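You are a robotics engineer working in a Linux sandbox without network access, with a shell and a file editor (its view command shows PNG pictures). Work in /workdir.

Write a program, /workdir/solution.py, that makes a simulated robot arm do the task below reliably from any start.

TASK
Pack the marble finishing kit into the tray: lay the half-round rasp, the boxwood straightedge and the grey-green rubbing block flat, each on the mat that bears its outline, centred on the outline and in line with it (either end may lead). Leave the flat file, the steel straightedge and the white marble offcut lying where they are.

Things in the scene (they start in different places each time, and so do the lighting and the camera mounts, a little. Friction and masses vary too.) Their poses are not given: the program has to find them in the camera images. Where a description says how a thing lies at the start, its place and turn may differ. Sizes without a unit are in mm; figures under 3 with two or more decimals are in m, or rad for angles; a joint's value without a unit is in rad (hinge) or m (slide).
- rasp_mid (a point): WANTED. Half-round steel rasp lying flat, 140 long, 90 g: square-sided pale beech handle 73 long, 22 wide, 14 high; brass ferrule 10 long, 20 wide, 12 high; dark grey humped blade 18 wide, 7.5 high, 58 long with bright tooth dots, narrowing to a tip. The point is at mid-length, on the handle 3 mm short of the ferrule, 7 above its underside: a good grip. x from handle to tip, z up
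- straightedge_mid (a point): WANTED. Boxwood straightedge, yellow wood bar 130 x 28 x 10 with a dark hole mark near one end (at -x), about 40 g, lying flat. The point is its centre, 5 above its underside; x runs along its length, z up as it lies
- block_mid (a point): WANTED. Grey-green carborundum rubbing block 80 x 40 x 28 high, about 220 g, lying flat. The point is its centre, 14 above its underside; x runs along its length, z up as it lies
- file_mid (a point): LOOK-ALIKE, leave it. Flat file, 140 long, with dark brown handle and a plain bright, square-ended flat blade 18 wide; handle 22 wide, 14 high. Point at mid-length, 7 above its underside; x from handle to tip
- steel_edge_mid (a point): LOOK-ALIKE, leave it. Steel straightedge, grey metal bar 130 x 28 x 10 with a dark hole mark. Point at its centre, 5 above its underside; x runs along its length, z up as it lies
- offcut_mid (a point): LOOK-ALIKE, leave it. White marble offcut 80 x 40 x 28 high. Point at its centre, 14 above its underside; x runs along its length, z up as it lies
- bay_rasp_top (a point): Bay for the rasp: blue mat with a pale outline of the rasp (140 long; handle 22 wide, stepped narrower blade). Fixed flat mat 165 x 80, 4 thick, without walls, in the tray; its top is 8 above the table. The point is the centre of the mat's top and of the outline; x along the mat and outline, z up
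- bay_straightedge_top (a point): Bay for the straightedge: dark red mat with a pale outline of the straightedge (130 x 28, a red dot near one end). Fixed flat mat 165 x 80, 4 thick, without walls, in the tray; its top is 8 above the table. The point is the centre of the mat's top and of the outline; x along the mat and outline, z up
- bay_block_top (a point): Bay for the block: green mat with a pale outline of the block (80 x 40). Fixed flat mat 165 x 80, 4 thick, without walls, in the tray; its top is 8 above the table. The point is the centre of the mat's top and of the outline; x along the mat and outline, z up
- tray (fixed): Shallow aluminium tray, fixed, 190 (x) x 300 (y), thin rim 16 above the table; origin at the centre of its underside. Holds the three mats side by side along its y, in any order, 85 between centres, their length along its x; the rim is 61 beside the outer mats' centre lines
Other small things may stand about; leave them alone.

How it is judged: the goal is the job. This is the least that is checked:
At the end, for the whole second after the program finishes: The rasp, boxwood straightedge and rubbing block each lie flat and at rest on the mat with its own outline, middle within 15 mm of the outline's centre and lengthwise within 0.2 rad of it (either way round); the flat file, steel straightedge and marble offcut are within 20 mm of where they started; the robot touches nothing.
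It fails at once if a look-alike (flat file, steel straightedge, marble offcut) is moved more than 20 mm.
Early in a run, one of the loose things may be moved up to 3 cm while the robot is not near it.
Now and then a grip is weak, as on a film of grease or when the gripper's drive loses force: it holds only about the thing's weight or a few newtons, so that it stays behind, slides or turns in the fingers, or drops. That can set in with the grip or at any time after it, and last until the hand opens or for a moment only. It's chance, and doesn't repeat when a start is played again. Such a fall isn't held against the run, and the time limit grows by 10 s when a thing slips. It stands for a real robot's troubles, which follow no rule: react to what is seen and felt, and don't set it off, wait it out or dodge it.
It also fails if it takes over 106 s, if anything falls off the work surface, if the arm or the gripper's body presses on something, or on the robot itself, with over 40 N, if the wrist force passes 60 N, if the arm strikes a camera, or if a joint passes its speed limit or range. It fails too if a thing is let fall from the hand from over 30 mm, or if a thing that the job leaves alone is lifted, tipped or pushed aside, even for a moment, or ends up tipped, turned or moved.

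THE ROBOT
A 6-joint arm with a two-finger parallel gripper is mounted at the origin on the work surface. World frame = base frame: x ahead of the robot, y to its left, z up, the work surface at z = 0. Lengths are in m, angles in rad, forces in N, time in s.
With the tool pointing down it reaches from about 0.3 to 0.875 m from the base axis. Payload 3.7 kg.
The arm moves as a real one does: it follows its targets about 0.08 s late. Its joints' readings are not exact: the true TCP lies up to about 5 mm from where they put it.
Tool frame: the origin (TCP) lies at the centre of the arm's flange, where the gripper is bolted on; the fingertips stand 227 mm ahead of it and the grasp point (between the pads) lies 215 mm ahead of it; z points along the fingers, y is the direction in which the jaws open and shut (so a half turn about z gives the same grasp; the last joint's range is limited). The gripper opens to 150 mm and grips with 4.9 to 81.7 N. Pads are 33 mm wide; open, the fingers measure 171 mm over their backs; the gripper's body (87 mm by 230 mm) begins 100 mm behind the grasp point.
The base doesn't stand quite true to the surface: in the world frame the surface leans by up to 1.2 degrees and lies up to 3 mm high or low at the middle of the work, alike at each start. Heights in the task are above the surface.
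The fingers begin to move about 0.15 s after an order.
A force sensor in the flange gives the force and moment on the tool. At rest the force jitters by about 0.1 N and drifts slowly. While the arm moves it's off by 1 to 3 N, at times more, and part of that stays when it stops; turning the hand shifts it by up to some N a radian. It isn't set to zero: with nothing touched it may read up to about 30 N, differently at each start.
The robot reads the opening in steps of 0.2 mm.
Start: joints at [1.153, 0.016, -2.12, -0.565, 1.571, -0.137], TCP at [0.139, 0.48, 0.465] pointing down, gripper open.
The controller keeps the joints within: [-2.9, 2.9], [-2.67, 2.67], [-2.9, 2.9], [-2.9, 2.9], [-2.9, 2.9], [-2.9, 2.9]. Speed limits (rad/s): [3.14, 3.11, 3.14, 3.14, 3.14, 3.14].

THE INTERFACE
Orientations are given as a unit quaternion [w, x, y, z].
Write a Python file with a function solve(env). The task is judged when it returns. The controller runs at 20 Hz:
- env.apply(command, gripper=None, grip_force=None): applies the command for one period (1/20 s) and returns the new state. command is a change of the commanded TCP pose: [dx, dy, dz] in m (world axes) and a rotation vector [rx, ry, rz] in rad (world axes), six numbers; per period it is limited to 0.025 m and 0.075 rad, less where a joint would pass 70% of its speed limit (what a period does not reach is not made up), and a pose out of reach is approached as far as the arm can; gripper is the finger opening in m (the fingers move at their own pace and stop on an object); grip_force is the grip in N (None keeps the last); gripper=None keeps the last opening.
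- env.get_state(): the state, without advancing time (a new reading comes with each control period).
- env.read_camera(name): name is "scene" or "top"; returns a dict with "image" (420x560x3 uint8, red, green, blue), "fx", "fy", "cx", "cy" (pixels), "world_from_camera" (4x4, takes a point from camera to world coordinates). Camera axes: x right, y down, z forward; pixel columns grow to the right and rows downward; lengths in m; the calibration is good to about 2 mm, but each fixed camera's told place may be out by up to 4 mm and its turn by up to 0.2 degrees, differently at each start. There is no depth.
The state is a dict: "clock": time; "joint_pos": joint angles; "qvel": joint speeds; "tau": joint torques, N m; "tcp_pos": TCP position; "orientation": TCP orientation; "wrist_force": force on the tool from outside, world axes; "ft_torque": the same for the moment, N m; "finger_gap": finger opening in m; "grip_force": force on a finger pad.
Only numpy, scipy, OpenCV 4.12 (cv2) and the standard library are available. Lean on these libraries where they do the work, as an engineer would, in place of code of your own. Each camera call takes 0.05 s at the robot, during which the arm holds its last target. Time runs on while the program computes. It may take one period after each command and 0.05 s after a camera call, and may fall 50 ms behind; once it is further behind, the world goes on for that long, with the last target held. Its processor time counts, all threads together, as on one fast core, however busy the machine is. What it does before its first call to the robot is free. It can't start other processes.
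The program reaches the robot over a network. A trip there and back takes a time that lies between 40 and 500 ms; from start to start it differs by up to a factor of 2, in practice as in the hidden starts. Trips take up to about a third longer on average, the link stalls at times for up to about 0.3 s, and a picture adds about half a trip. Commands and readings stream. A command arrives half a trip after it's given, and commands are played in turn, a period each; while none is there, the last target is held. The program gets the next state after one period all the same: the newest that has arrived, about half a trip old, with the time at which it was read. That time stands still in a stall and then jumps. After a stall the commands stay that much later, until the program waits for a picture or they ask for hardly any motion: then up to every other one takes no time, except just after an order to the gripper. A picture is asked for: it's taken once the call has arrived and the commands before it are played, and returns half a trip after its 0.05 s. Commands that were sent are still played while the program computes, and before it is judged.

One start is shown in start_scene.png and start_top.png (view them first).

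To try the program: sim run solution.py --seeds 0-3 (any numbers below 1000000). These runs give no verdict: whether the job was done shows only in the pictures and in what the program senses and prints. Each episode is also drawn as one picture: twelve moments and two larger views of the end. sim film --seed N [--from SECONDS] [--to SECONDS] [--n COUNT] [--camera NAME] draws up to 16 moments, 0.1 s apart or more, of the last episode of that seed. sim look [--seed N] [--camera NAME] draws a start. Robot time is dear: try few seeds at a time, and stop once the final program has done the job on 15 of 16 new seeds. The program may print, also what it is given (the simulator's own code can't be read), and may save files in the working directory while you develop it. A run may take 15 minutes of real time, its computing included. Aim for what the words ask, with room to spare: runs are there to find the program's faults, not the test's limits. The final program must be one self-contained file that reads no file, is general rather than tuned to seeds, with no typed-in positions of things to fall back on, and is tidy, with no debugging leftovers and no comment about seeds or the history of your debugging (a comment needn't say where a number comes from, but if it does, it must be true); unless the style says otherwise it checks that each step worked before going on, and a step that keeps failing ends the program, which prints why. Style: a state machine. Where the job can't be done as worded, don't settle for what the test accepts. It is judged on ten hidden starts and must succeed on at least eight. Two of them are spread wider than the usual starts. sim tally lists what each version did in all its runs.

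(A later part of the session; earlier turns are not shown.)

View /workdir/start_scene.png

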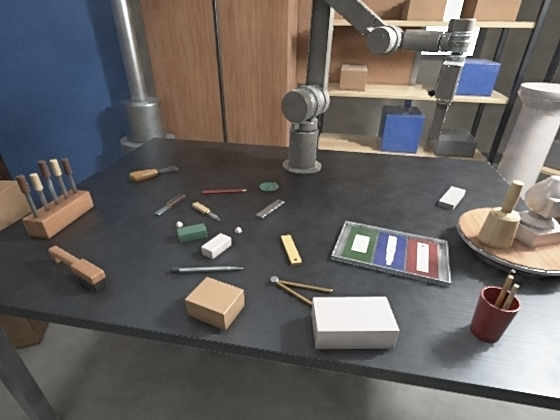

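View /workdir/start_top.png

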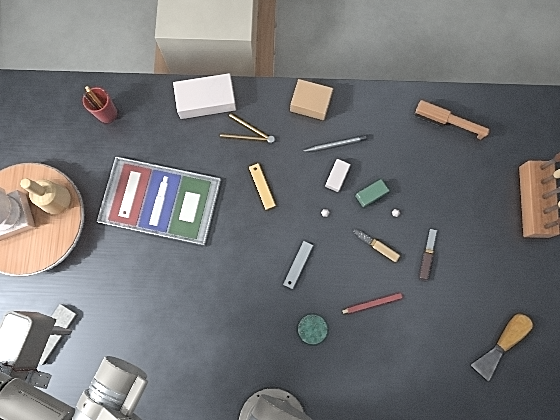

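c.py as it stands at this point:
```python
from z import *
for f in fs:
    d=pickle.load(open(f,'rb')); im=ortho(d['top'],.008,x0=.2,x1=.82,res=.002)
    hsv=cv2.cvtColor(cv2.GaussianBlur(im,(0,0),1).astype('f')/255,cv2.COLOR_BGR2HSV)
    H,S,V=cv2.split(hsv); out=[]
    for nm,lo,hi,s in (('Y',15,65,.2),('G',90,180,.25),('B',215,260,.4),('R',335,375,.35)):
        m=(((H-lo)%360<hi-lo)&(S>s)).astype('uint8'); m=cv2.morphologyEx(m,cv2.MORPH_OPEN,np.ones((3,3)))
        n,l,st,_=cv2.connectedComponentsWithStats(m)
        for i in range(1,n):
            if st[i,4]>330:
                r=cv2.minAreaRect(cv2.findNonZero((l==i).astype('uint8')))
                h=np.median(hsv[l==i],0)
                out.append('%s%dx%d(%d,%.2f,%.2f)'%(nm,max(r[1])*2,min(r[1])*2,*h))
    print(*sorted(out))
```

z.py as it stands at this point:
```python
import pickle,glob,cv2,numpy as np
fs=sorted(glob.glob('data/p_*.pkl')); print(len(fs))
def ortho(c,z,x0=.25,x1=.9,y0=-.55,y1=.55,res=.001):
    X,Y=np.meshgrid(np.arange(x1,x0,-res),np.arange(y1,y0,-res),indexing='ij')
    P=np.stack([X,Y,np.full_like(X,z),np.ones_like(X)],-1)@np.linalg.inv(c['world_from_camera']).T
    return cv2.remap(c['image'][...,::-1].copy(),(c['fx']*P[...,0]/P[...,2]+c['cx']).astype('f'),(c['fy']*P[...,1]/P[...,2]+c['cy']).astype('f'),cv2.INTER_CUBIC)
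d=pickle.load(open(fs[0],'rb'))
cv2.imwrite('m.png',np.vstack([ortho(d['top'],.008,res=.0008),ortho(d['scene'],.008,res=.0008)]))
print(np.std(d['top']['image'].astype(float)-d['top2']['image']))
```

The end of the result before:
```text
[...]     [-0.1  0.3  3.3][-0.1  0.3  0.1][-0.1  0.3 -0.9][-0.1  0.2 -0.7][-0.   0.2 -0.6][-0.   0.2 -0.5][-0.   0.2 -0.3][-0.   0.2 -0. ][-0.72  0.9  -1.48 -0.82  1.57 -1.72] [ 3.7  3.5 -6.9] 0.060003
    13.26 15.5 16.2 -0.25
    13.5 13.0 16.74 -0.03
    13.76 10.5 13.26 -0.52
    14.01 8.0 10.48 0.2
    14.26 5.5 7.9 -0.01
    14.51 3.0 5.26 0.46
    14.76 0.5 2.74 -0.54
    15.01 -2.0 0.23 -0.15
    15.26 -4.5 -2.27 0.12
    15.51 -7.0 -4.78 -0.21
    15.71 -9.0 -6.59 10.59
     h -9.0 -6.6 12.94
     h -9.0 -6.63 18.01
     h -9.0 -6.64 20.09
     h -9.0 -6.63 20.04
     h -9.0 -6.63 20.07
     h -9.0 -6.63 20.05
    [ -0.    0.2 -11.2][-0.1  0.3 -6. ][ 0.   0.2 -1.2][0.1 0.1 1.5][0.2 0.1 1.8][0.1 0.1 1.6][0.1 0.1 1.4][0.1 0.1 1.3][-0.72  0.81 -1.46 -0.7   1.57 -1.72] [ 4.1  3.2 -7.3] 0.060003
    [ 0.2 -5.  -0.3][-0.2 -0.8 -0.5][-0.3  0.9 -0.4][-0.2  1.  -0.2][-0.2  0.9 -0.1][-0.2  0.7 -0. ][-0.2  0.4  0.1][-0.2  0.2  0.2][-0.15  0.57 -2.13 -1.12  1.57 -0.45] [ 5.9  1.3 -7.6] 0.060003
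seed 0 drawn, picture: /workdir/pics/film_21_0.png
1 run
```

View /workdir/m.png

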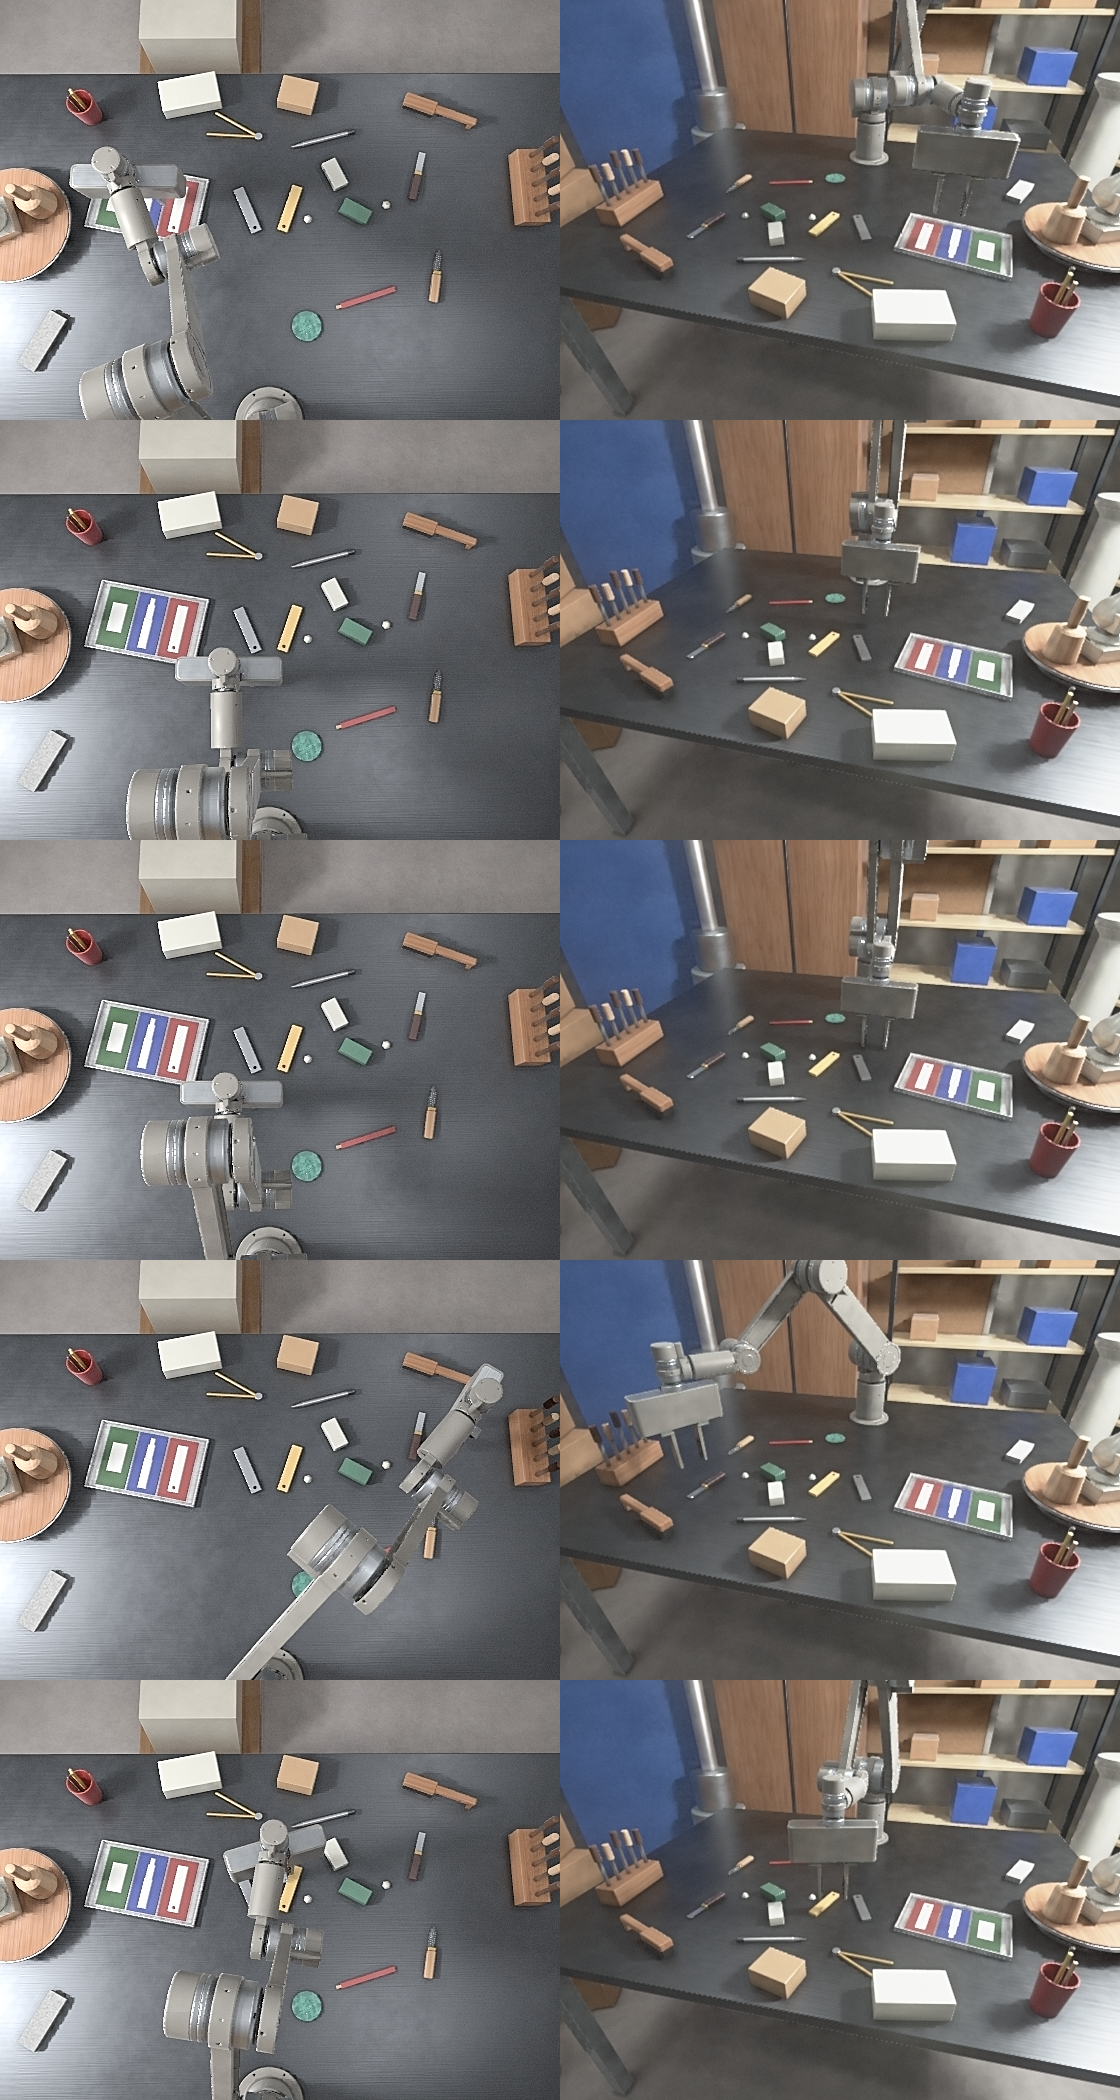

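```bash
cd /workdir; cat > c.py <<'E'
from z import *
rows=[]
for f in (fs[0],fs[9],fs[17],fs[13]):
    d=pickle.load(open(f,'rb')); im=ortho(d['top'],.008,x0=.25,x1=.8,y0=-.5,y1=.5,res=.0016)
    L,a,b=cv2.split(cv2.cvtColor(im.astype('f'),cv2.COLOR_BGR2YCrCb))
    g=lambda x:cv2.cvtColor(np.clip(x,0,255).astype('uint8'),cv2.COLOR_GRAY2BGR)
    rows.append(np.hstack([im,g(128+a*4),g(128+b*4)]))
cv2.imwrite('m.png',np.vstack(rows))
d=pickle.load(open(fs[0],'rb')); im=d['top']['image']; y=cv2.cvtColor(im.astype('f'),cv2.COLOR_RGB2YCrCb).round().astype(int)
np.set_printoptions(linewidth=250)
print(y[222,308:336].T); print(y[194:224,377].T); print(y[225,125:200:2].T)
E
python3 c.py
```

View /workdir/m.png

```text
20
3.9503625637301494
[[122 119 124 112 107  96  64 130 239 231 220 215 216 218 215 217 219 220 228 245 183  56  37  62  65  65  84 100]
 [ -3  -3  -3  -2   0   2   5  10  12  16  19  20  21  21  21  21  21  20  18   8  12   8   5   2   0  -1  -2  -2]
 [  5   4   4   3   1  -3  -9 -15 -21 -28 -31 -34 -35 -35 -35 -35 -34 -33 -30 -23 -20 -13  -7  -2   1   3   3   4]]
[[108 113 109 103  98  91  73 176 154 149 148 145 149 145 145 145 144 143 149 154 157 103  50  62  37  49  62  65  66  62]
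 [ -3  -3  -3  -3  -4  -6  -8 -11 -14 -16 -17 -17 -17 -17 -17 -17 -17 -17 -17 -16 -14 -12  -8  -6  -3  -3  -2  -2  -2  -2]
 [  5   4   5   4   4   3   2   1   0  -2  -2  -2  -2  -2  -2  -2  -3  -2  -2  -2  -2  -1   0   1   1   3   2   3   3   3]]
[[118 131 122 129 104 255 247 243 244 245 245 247 254 105 123 126 137 118 123 122 130 115 142 255 246 249 255  93 124 129 124 120 213 214 214 189 193  84]
 [ 17   1  -9 -11  -9   0  -1   0   0   0   0  -1   0  -8 -11 -10  -8  -7  -9  -9  -9  -9  -6   0   0   0   0  -7  -9 -10  -9  -8  -6  -4  -3  -3  -3  -3]
 [ -7  -6  -7  -8  -7   0  -2  -2  -1  -1  -1  -2  -1  -6  -8  -6   2  17  29  33  33  29  18   0  -1   1   0  23  31  33  32  26  13   3   1   1   2   4]]
```

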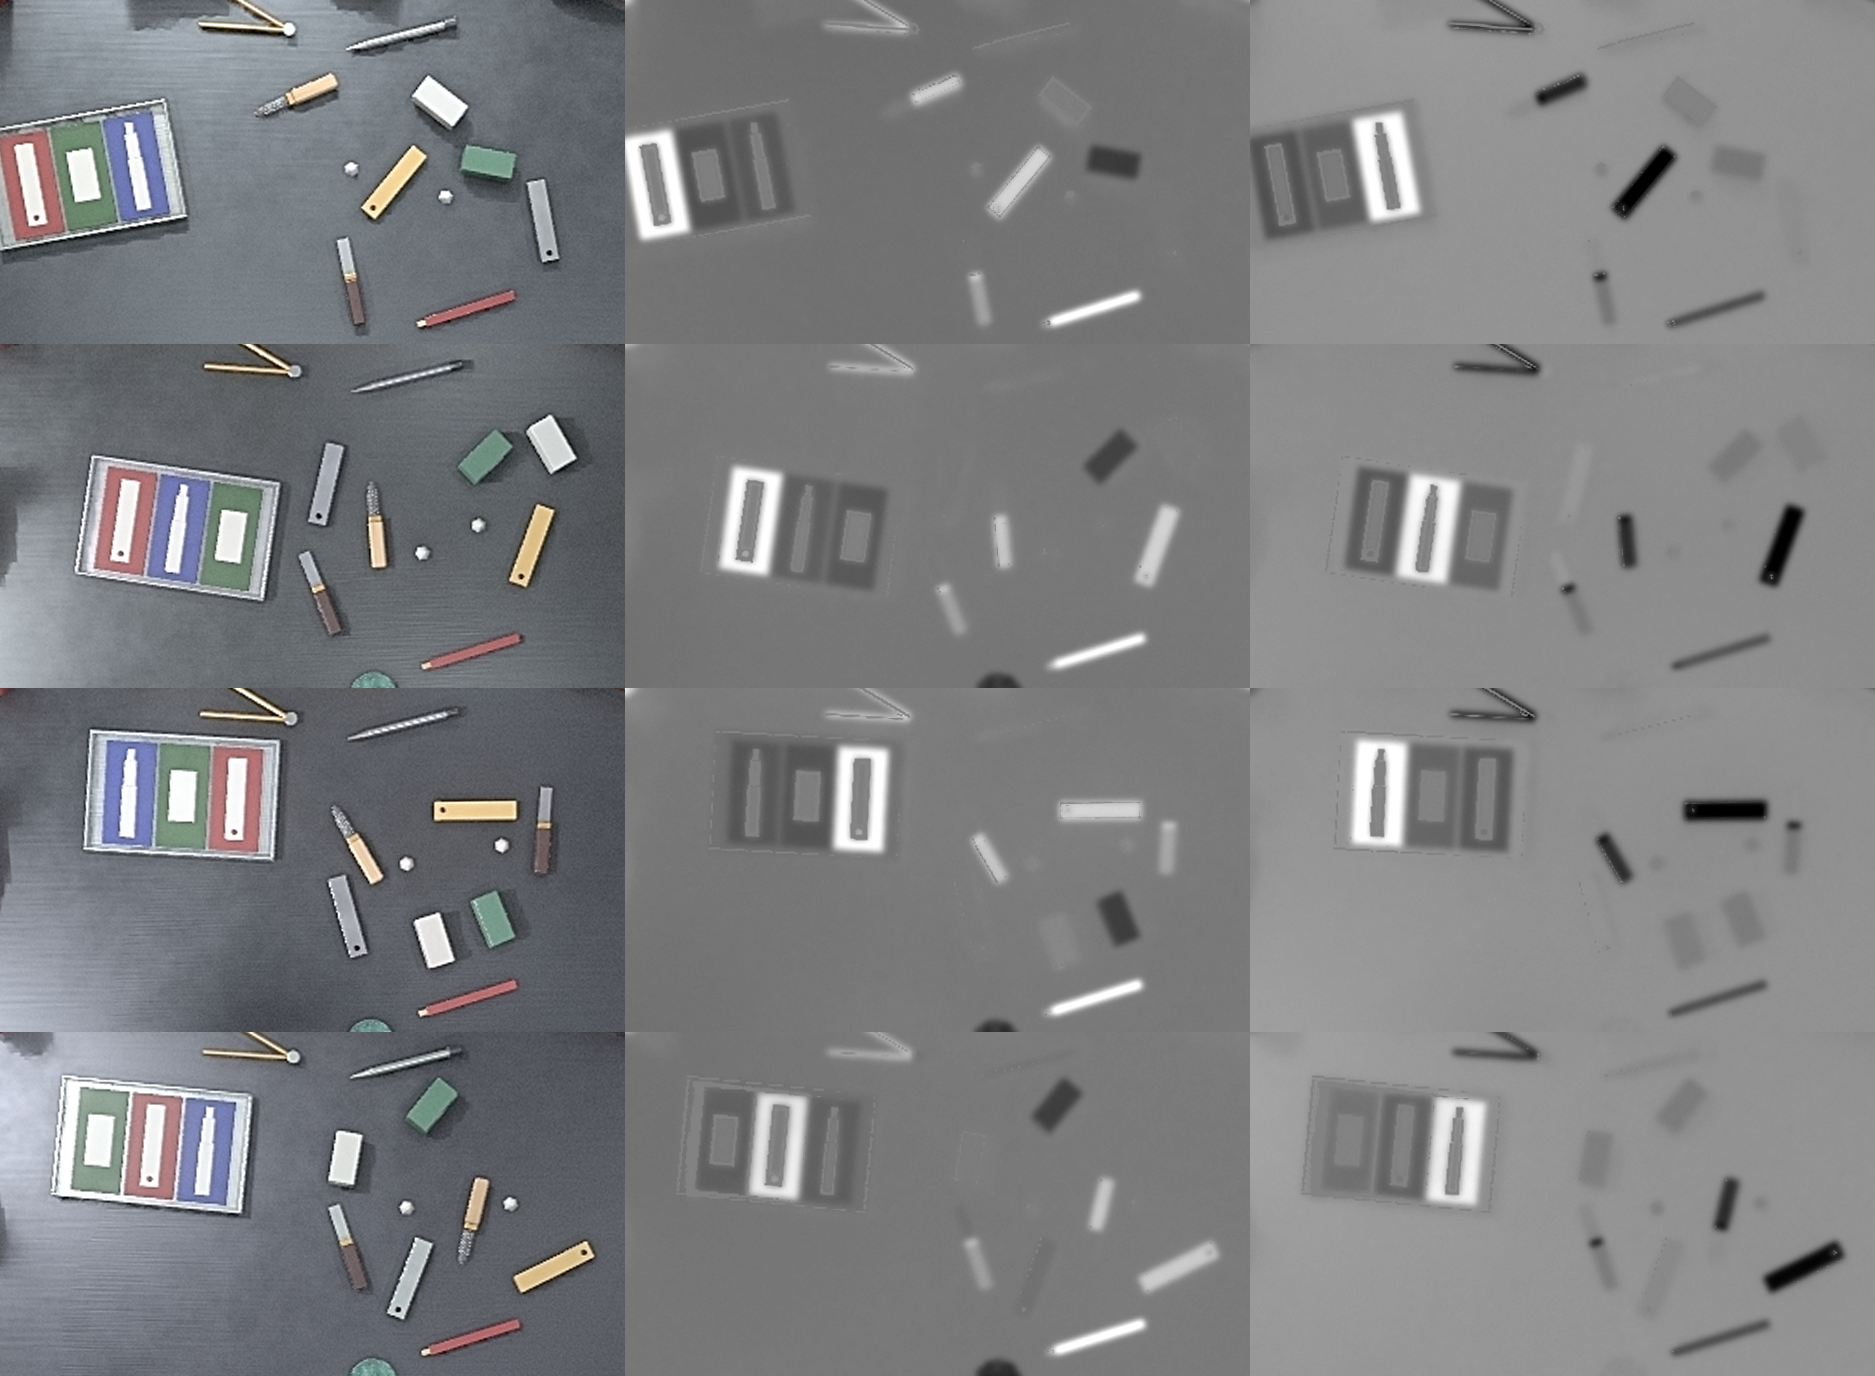

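```bash
cd /workdir; cat > part1.py <<'E'
"""Pack the rasp, the boxwood straightedge and the rubbing block onto their mats.

A state machine moves one thing per round: survey the table with the top camera,
find the table by touch, grip, carry low, set down by touch and survey again.
A thing that slipped or lies badly is picked up again in a later round.
Lengths are in m, angles in rad, forces in N.
"""
from collections import Counter
from dataclasses import dataclass
from enum import Enum, auto

import cv2
import numpy as np
from scipy.ndimage import map_coordinates
from scipy.optimize import minimize
from scipy.spatial.transform import Rotation

cv2.setNumThreads(1)

PERIOD = 0.05
REACH = (0.29, 0.87)
TIP_OFFSET = 0.227
FINGER_WIDTH = 0.033
FINGER_THICKNESS = 0.0105

TRAY_SIZE = (0.190, 0.300)
RIM_HEIGHT = 0.016
MAT_SIZE = (0.165, 0.080)
MAT_HEIGHT = 0.008
MAT_PITCH = 0.085

HOVER_HEIGHT = 0.125        # leaves the scene camera a view under the fingers
CARRY_HEIGHT = 0.050        # clears the block lying on its mat
GRIP_FORCE = 25.0
PLACED_OFFSET = 0.007       # a thing further than this from its outline is laid again
PLACED_TURN = 0.08
MAX_ROUNDS = 5              # per thing


@dataclass(frozen=True)
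class Item:
    """A thing to pack. Hues are weights on the (Cr, Cb) colour channels."""
    name: str
    length: float
    width: float
    height: float
    coloured_length: float  # of the part that shows the hue, from the -x end
    hue: tuple
    min_contrast: float
    mat_hue: tuple
    grip_range: tuple       # where along x it may be held
    tip_clearance: float    # fingertips above its underside when held


RASP = Item("rasp", 0.140, 0.022, 0.014, 0.083,
            (0.0, -1.0), 4.0, (0.0, 1.0), (-0.018, 0.0), 0.002)
STRAIGHTEDGE = Item("straightedge", 0.130, 0.028, 0.010, 0.130,
                    (0.0, -1.0), 6.0, (1.0, 0.0), (-0.030, 0.030), 0.0015)
BLOCK = Item("block", 0.080, 0.040, 0.028, 0.080,
             (-1.0, 0.0), 1.5, (-0.7, -0.7), (-0.018, 0.018), 0.004)
ITEMS = (RASP, STRAIGHTEDGE, BLOCK)


class JobFailed(Exception):
    """A step keeps failing; the message says which."""


# ---------------------------------------------------------------- geometry

@dataclass
class Pose:
    """A place and heading on the table."""
    xy: np.ndarray
    yaw: float

    @property
    def axes(self):
        c, s = np.cos(self.yaw), np.sin(self.yaw)
        return np.array([[c, s], [-s, c]])

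    def to_world(self, local):
        return self.xy + np.asarray(local) @ self.axes

    def to_local(self, world):
        return (np.asarray(world) - self.xy) @ self.axes.T

    def covers(self, world, size, margin=0.0):
        """Whether points lie in a rectangle of this size centred on the pose."""
        return np.all(np.abs(self.to_local(world)) < np.asarray(size) / 2 + margin, axis=-1)


def grid(xs, ys):
    return np.stack(np.meshgrid(xs, ys, indexing="ij"), axis=-1)


def line_angle(angle):
    """The smallest turn equal to this one when either end may lead."""
    return (angle + np.pi / 2) % np.pi - np.pi / 2


def bezier(start, control, end, count=40):
    t = np.linspace(0, 1, count)[:, None]
    return (1 - t) ** 2 * start + 2 * t * (1 - t) * control + t ** 2 * end


# ------------------------------------------------------------------ vision

CELL = 0.002
MAP_ORIGIN = np.array([0.16, -0.72])
MAP_POINTS = MAP_ORIGIN + CELL * grid(np.arange(380), np.arange(720))


def sample(layer, points):
    """Values of a map layer at world points."""
    cells = (np.asarray(points) - MAP_ORIGIN) / CELL
    return map_coordinates(layer, np.moveaxis(cells, -1, 0), order=1, mode="nearest")


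class TableView:
    """A camera picture redrawn as a map of the plane of the mats' tops."""

    def __init__(self, shot):
        turn, self.eye = shot["world_from_camera"][:3, :3], shot["world_from_camera"][:3, 3]
        lens = np.array([[shot["fx"], 0, shot["cx"]], [0, shot["fy"], shot["cy"]], [0, 0, 1]])
        corner = np.append(MAP_ORIGIN, MAT_HEIGHT) - self.eye
        homography = lens @ turn.T @ np.column_stack([[0, CELL, 0], [CELL, 0, 0], corner])
        picture = cv2.cvtColor(shot["image"].astype(np.float32), cv2.COLOR_RGB2YCrCb)
        flat = cv2.warpPerspective(picture, homography, MAP_POINTS.shape[1::-1],
                                   flags=cv2.INTER_LINEAR | cv2.WARP_INVERSE_MAP,
                                   borderMode=cv2.BORDER_REPLICATE)
        self.brightness = flat[..., 0].copy()
        self.colour = flat[..., 1:] - np.median(flat[::8, ::8, 1:], axis=(0, 1))

    def hue(self, weights):
        return self.colour @ np.float32(weights)

    def at_height(self, xy, height):
        """Where a point of the map really is if it stands at this height."""
        scale = (self.eye[2] - height) / (self.eye[2] - MAT_HEIGHT)
        return self.eye[:2] + (xy - self.eye[:2]) * scale

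    def occupied(self):
        """Cells brighter or more coloured than the table around them; shadows are neither."""
        def above_table(layer):
            coarse = np.clip(layer[::2, ::2], 0, 255).astype(np.uint8)
            return layer - cv2.resize(cv2.medianBlur(coarse, 35), layer.shape[::-1])

        mask = above_table(cv2.GaussianBlur(self.brightness, (0, 0), 0.8)) > 22
        for channel in cv2.split(self.colour):
            mask |= np.abs(above_table(channel + 128)) > 7
        _, labels, stats, _ = cv2.connectedComponentsWithStats(mask.astype(np.uint8))
        return mask & (stats[labels, cv2.CC_STAT_AREA] >= 12)

    def changed_since(self, earlier, xy, radius):
        """Whether something has moved near xy. Darkening is put down to the arm's shadow."""
        near = np.linalg.norm(MAP_POINTS - xy, axis=-1) < radius
        brighter = self.brightness[near] - earlier.brightness[near] > 45
        recoloured = (np.linalg.norm(self.colour[near], axis=-1)
                      - np.linalg.norm(earlier.colour[near], axis=-1)) > 7
        return np.count_nonzero(brighter | recoloured) > 25


def search_rectangles(layer, size, count):
    """Rough poses within reach where a rectangle stands out along every edge, best first."""
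    cell, strip = 2 * CELL, 0.008
    coarse = cv2.GaussianBlur(layer, (0, 0), 1.0)[::2, ::2]
    points = MAP_POINTS[::2, ::2].reshape(-1, 2)
    radius = np.linalg.norm(points, axis=1)
    blurred = cv2.blur(coarse, (int(size[1] / cell) | 1,) * 2)
    seeds = np.flatnonzero((blurred.ravel() > 4) & (radius > REACH[0]) & (radius < REACH[1]))
    if not len(seeds):
        return []
    pad = int(np.hypot(*size) / cell)
    padded = np.pad(coarse, pad, mode="edge")
    strides = np.array([padded.shape[1], 1])
    centres = (np.column_stack(np.unravel_index(seeds, coarse.shape)) + pad) @ strides
    probes = edge_probes(size, strip, 3)
    yaws = np.arange(0, np.pi, np.pi / 24)
    scores = []
    for yaw in yaws:
        offsets = np.rint(Pose(np.zeros(2), yaw).to_world(probes) / cell).astype(int) @ strides
        inside, outside = padded.ravel()[offsets[..., None] + centres].mean(axis=2)
        steps = inside - outside
        scores.append(steps.min(axis=0) + 0.2 * steps.mean(axis=0))
    best_yaw, best = yaws[np.argmax(scores, axis=0)], np.max(scores, axis=0)
    poses = []
    while len(poses) < count and best.max() > 0:
        k = np.argmax(best)
        poses.append(Pose(points[seeds[k]], best_yaw[k]))
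        best[np.linalg.norm(points[seeds] - poses[-1].xy, axis=1) < 0.03] = 0
    return poses


def edge_probes(size, strip, count):
    """Points inside and outside a rectangle's two ends and four half sides: (2, 6, count, 2)."""
    x, y = np.asarray(size) / 2
    along, across = x * np.linspace(0.1, 0.8, count), y * np.linspace(-0.5, 0.5, count)
    probes = np.empty((2, 6, count, 2))
    for ring, out in zip(probes, (-strip, strip)):
        ring[:2, :, 0] = [[x + out], [-x - out]]
        ring[:2, :, 1] = across
        ring[2:, :, 0] = [along, along, -along, -along]
        ring[2:, :, 1] = [[y + out], [-y - out]] * 2
    return probes


def edge_steps(layer, pose, size, strip):
    """How much the layer falls across each of a rectangle's six edge pieces."""
    inside, outside = sample(layer, pose.to_world(edge_probes(size, strip, 8))).mean(axis=2)
    return inside - outside


def fit_rectangle(layer, pose, size, strip):
    """Refine a rectangle's pose and size so that its edges lie on the layer's steps."""
    def unpack(p):
        return Pose(pose.xy + p[:2], pose.yaw + 20 * p[2]), np.asarray(size) + 2 * p[3:]

    simplex = np.vstack([np.zeros(5), 0.003 * np.eye(5)])
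    result = minimize(lambda p: -edge_steps(layer, *unpack(p), strip).sum(), np.zeros(5),
                      method="Nelder-Mead",
                      options={"initial_simplex": simplex, "xatol": 2e-4, "fatol": 1, "maxfev": 200})
    return unpack(result.x)


def find_mats(view):
    """Poses of the three outlines in the empty tray, or None if they make no tray."""
    mats = {}
    for item in ITEMS:
        layer = view.hue(item.mat_hue)
        rough = search_rectangles(layer, MAT_SIZE, 1)
        if not rough:
            return None
        mat, _ = fit_rectangle(layer, rough[0], MAT_SIZE, 0.005)
        mats[item], _ = fit_rectangle(cv2.GaussianBlur(view.brightness, (0, 0), 1.2),
                                      mat, (item.length, item.width), 0.003)
    first, middle, last = sorted((mat.xy for mat in mats.values()),
                                 key=lambda xy: mats[RASP].to_local(xy)[1])
    row = last - first
    if (abs(np.linalg.norm(row) - 2 * MAT_PITCH) > 0.008
            or np.linalg.norm((first + last) / 2 - middle) > 0.006):
        return None
    yaw = line_angle(np.arctan2(row[1], row[0]) + np.pi / 2)
    return {item: Pose(mat.xy, yaw) for item, mat in mats.items()}


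def blade_texture(view, handle):
    """How speckled the table is all along where the rasp's blade would be."""
    patch = sample(view.brightness, handle.to_world(
        grid(np.linspace(0.046, 0.086, 20), np.linspace(-0.005, 0.005, 5))))
    return np.sort(patch.reshape(4, 5, 5).std(axis=1).mean(axis=1))[:2].mean()


def find_item(view, item):
    """Pose of the item's middle, or None if it is not seen."""
    layer = view.hue(item.hue)
    size = np.array([item.coloured_length, item.width])
    found, best = None, item.min_contrast
    for rough in search_rectangles(layer, size, 3):
        pose, seen_size = fit_rectangle(layer, rough, size, 0.005)
        contrast = edge_steps(layer, pose, seen_size, 0.007).min()
        if contrast < best or np.abs(seen_size - size).max() > 0.015:
            continue
        if item is RASP:
            pose = max(pose, Pose(pose.xy, pose.yaw + np.pi), key=lambda p: blade_texture(view, p))
        middle = pose.to_world([(item.length - item.coloured_length) / 2, 0])
        found, best = Pose(view.at_height(middle, 0.7 * item.height), pose.yaw), contrast
    return found
E
cat > v.py <<'E'
import pickle,glob,time,sys
from part1 import *
np.set_printoptions(precision=1,suppress=True,linewidth=200)
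tiles=[]
def draw(im,p,size,c):
    q=(p.to_world(np.array([[1,1],[1,-1],[-1,-1],[-1,1]])*np.array(size)/2)-MAP_ORIGIN)/CELL
    cv2.polylines(im,[np.int32(q[:,::-1]*16)],True,c,1,cv2.LINE_AA,4)
for f in sorted(glob.glob('data/p_*.pkl')):
    d=pickle.load(open(f,'rb')); t=time.process_time(); v=TableView(d['top']); m=find_mats(v); t1=time.process_time()
    P={i:find_item(v,i) for i in ITEMS}; o=v.occupied(); t2=time.process_time()
    s='%.2f %.2f %s '%(t1-t,t2-t1,m is not None)
    for i in ITEMS:
        L=v.hue(i.hue); size=np.array([i.coloured_length,i.width]); s+=' |'
        for r in search_rectangles(L,size,2):
            p,z=fit_rectangle(L,r,size,.005); s+=' %4.1f(%3d,%3d)'%(edge_steps(L,p,z,.007).min(),*np.rint((z-size)*1e3))
    h=Pose(P[RASP].to_world([-.0285,0]),P[RASP].yaw); s+=' bl %.1f %.1f'%(blade_texture(v,h),blade_texture(v,Pose(h.xy,h.yaw+np.pi)))
    m2=find_mats(TableView(d['scene']))
    if m and m2: s+=str(np.mean([m2[i].xy-m[i].xy for i in ITEMS],0)*1e3)
    print(s)
    im=cv2.cvtColor(np.clip(v.brightness,0,255).astype('uint8'),cv2.COLOR_GRAY2BGR); im[o,0]=255; im[o,2]//=2
    for i in ITEMS:
        if P[i]: draw(im,P[i],(i.length,i.width),(0,0,255))
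        if m: draw(im,m[i],(i.length,i.width),(0,255,0))
    tiles.append(im[60:330,90:600])
cv2.imwrite('m.png',np.vstack([np.hstack(tiles[i*4:i*4+4]) for i in range(5)]))
E
python3 v.py
```

View /workdir/m.png

```text
0.07 0.10 True  | 21.2(  0,  0)  0.0(  7,  7) | 26.3(  2,  1) 28.7(-26, 18) | 11.3(  1,  1)  3.7(  0,  4) bl 11.4 1.3[-6.2 -7.6]
0.06 0.09 True  | 22.6(  0,  2)  0.0( -9,  6) | 26.4(  1,  0) 10.7(  6,-12) | 12.2(  4,  0)  4.6( -8,  0) bl 12.6 2.0[-13.7   1.5]
0.07 0.10 True  | 20.3(  1, -1)  0.0(-39,  8) | 24.7(  3,  2) 27.7(-25, 18) | 11.4(  1,  4)  5.8(  2,  0) bl 8.7 1.3[-10.3   2.3]
0.06 0.09 True  | 20.0(  1,  1)  0.0(-21,  6) | 25.7(  1,  0) -0.0( -2,  0) | 11.9(  1,  5)  6.5( -5, -2) bl 9.3 1.3[-28.1   0.4]
0.06 0.10 True  | 16.5(  0,  1) -0.0(  7,  4) | 23.8(  0, -1)  7.7(-12, -6) | 10.5(  1,  3)  5.0( -4, -3) bl 8.4 4.3[-14.6  -0.4]
0.06 0.09 True  | 18.9(  1,  0) -0.2(-28,  5) | 25.7(  1,  0) 26.6(-26, 17) | 11.6(  1,  1)  5.7(  0, -1) bl 9.6 2.7[-18.1   3.1]
0.06 0.10 True  | 17.5(  0,  1) -0.2(-26,  7) | 25.8(  3,  1) 27.7(-26, 17) | 10.8(  3,  2)  0.6(-18, -5) bl 10.9 2.0[-5.3  1.1]
0.06 0.10 True  | 20.4(  1,  1) -0.0( -2,  9) | 26.1(  2,  2) 29.4(-26, 17) | 12.3(  2,  1)  6.2(  3,  0) bl 11.8 1.4[-14.3   3.8]
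0.06 0.10 True  | 18.6( -1,  0) -0.1(-11,  4) | 25.2(  2, -1) 27.5(-26, 18) | 10.7(  4,  5)  4.7( -8,  1) bl 8.2 1.1[-3.9  1.4]
0.06 0.10 True  | 18.4(  1,  1)  0.1(-23,  8) | 24.3(  2,  3) 27.2(-26, 17) | 10.1(  6,  0)  3.7( -7,  0) bl 8.2 2.2[-8.6  3.5]
0.06 0.11 True  | 21.4(  1,  0)  0.3(-24,  7) | 26.1(  2,  1) 26.8(-25, 18) | 11.8(  4,  1)  5.2(  0,  0) bl 9.7 1.7[-5.  -2.4]
0.06 0.10 True  | 18.0(  1,  2)  0.4( -8,  8) | 23.6(  4,  1) 24.2(-26, 18) | 12.0(  1,  0)  4.6(  3,  1) bl 9.6 1.2[-20.4   0.7]
0.06 0.10 True  | 16.9(  2,  0) -0.3(-21, 10) | 22.3(  2,  3) 25.6(-26, 17) | 11.7(  2,  2)  4.8( -4,  0) bl 7.6 1.7[-12.2  -1.5]
0.06 0.10 True  | 19.2(  1,  0)  0.5(  7,  7) | 23.7(  3,  1) 25.0(-25, 18) | 10.6(  3,  0)  3.3(  4,  0) bl 11.1 1.5[-15.9  -1.1]
0.06 0.10 True  | 18.5(  1,  0)  0.4( -2,  8) | 24.6(  0,  2) 26.4(-26, 18) | 12.8(  1,  2)  4.9(  0,  0) bl 11.2 1.3[-1.7 -1.6]
0.07 0.10 True  | 15.7(  1,  0)  0.2(  2,  8) | 22.9(  2,  2) 22.6(-26, 18) |  9.3(  1,  0)  3.6( -5,  0) bl 6.2 1.4[-5.1 -2.8]
0.06 0.10 True  | 18.0(  1,  1)  0.1(-11,  6) | 24.3(  0,  0) 23.8(-25, 18) | 11.8(  2,  1)  3.8(  0,  0) bl 11.4 1.7[-5.7  7.5]
0.07 0.10 True  | 18.7(  1,  0) -0.0(  4,  8) | 26.9(  3,  1)  4.1(  4, -2) | 11.1(  1,  4)  1.7(  3, -3) bl 11.6 1.7[-1.1 -5.8]
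0.06 0.10 True  | 16.0(  1,  1) -0.0( 13,  5) | 22.8(  3, -1) 23.0(-27, 18) | 11.5(  0,  1)  3.7(  0,  0) bl 10.8 1.6[-5.7  1.4]
0.06 0.11 True  | 18.1(  0,  1)  0.1( -6,  7) | 24.1(  1,  1) 26.4(-26, 17) | 11.1(  3,  0)  3.5(  5, -2) bl 9.0 1.4[-18.9  -1.5]
```

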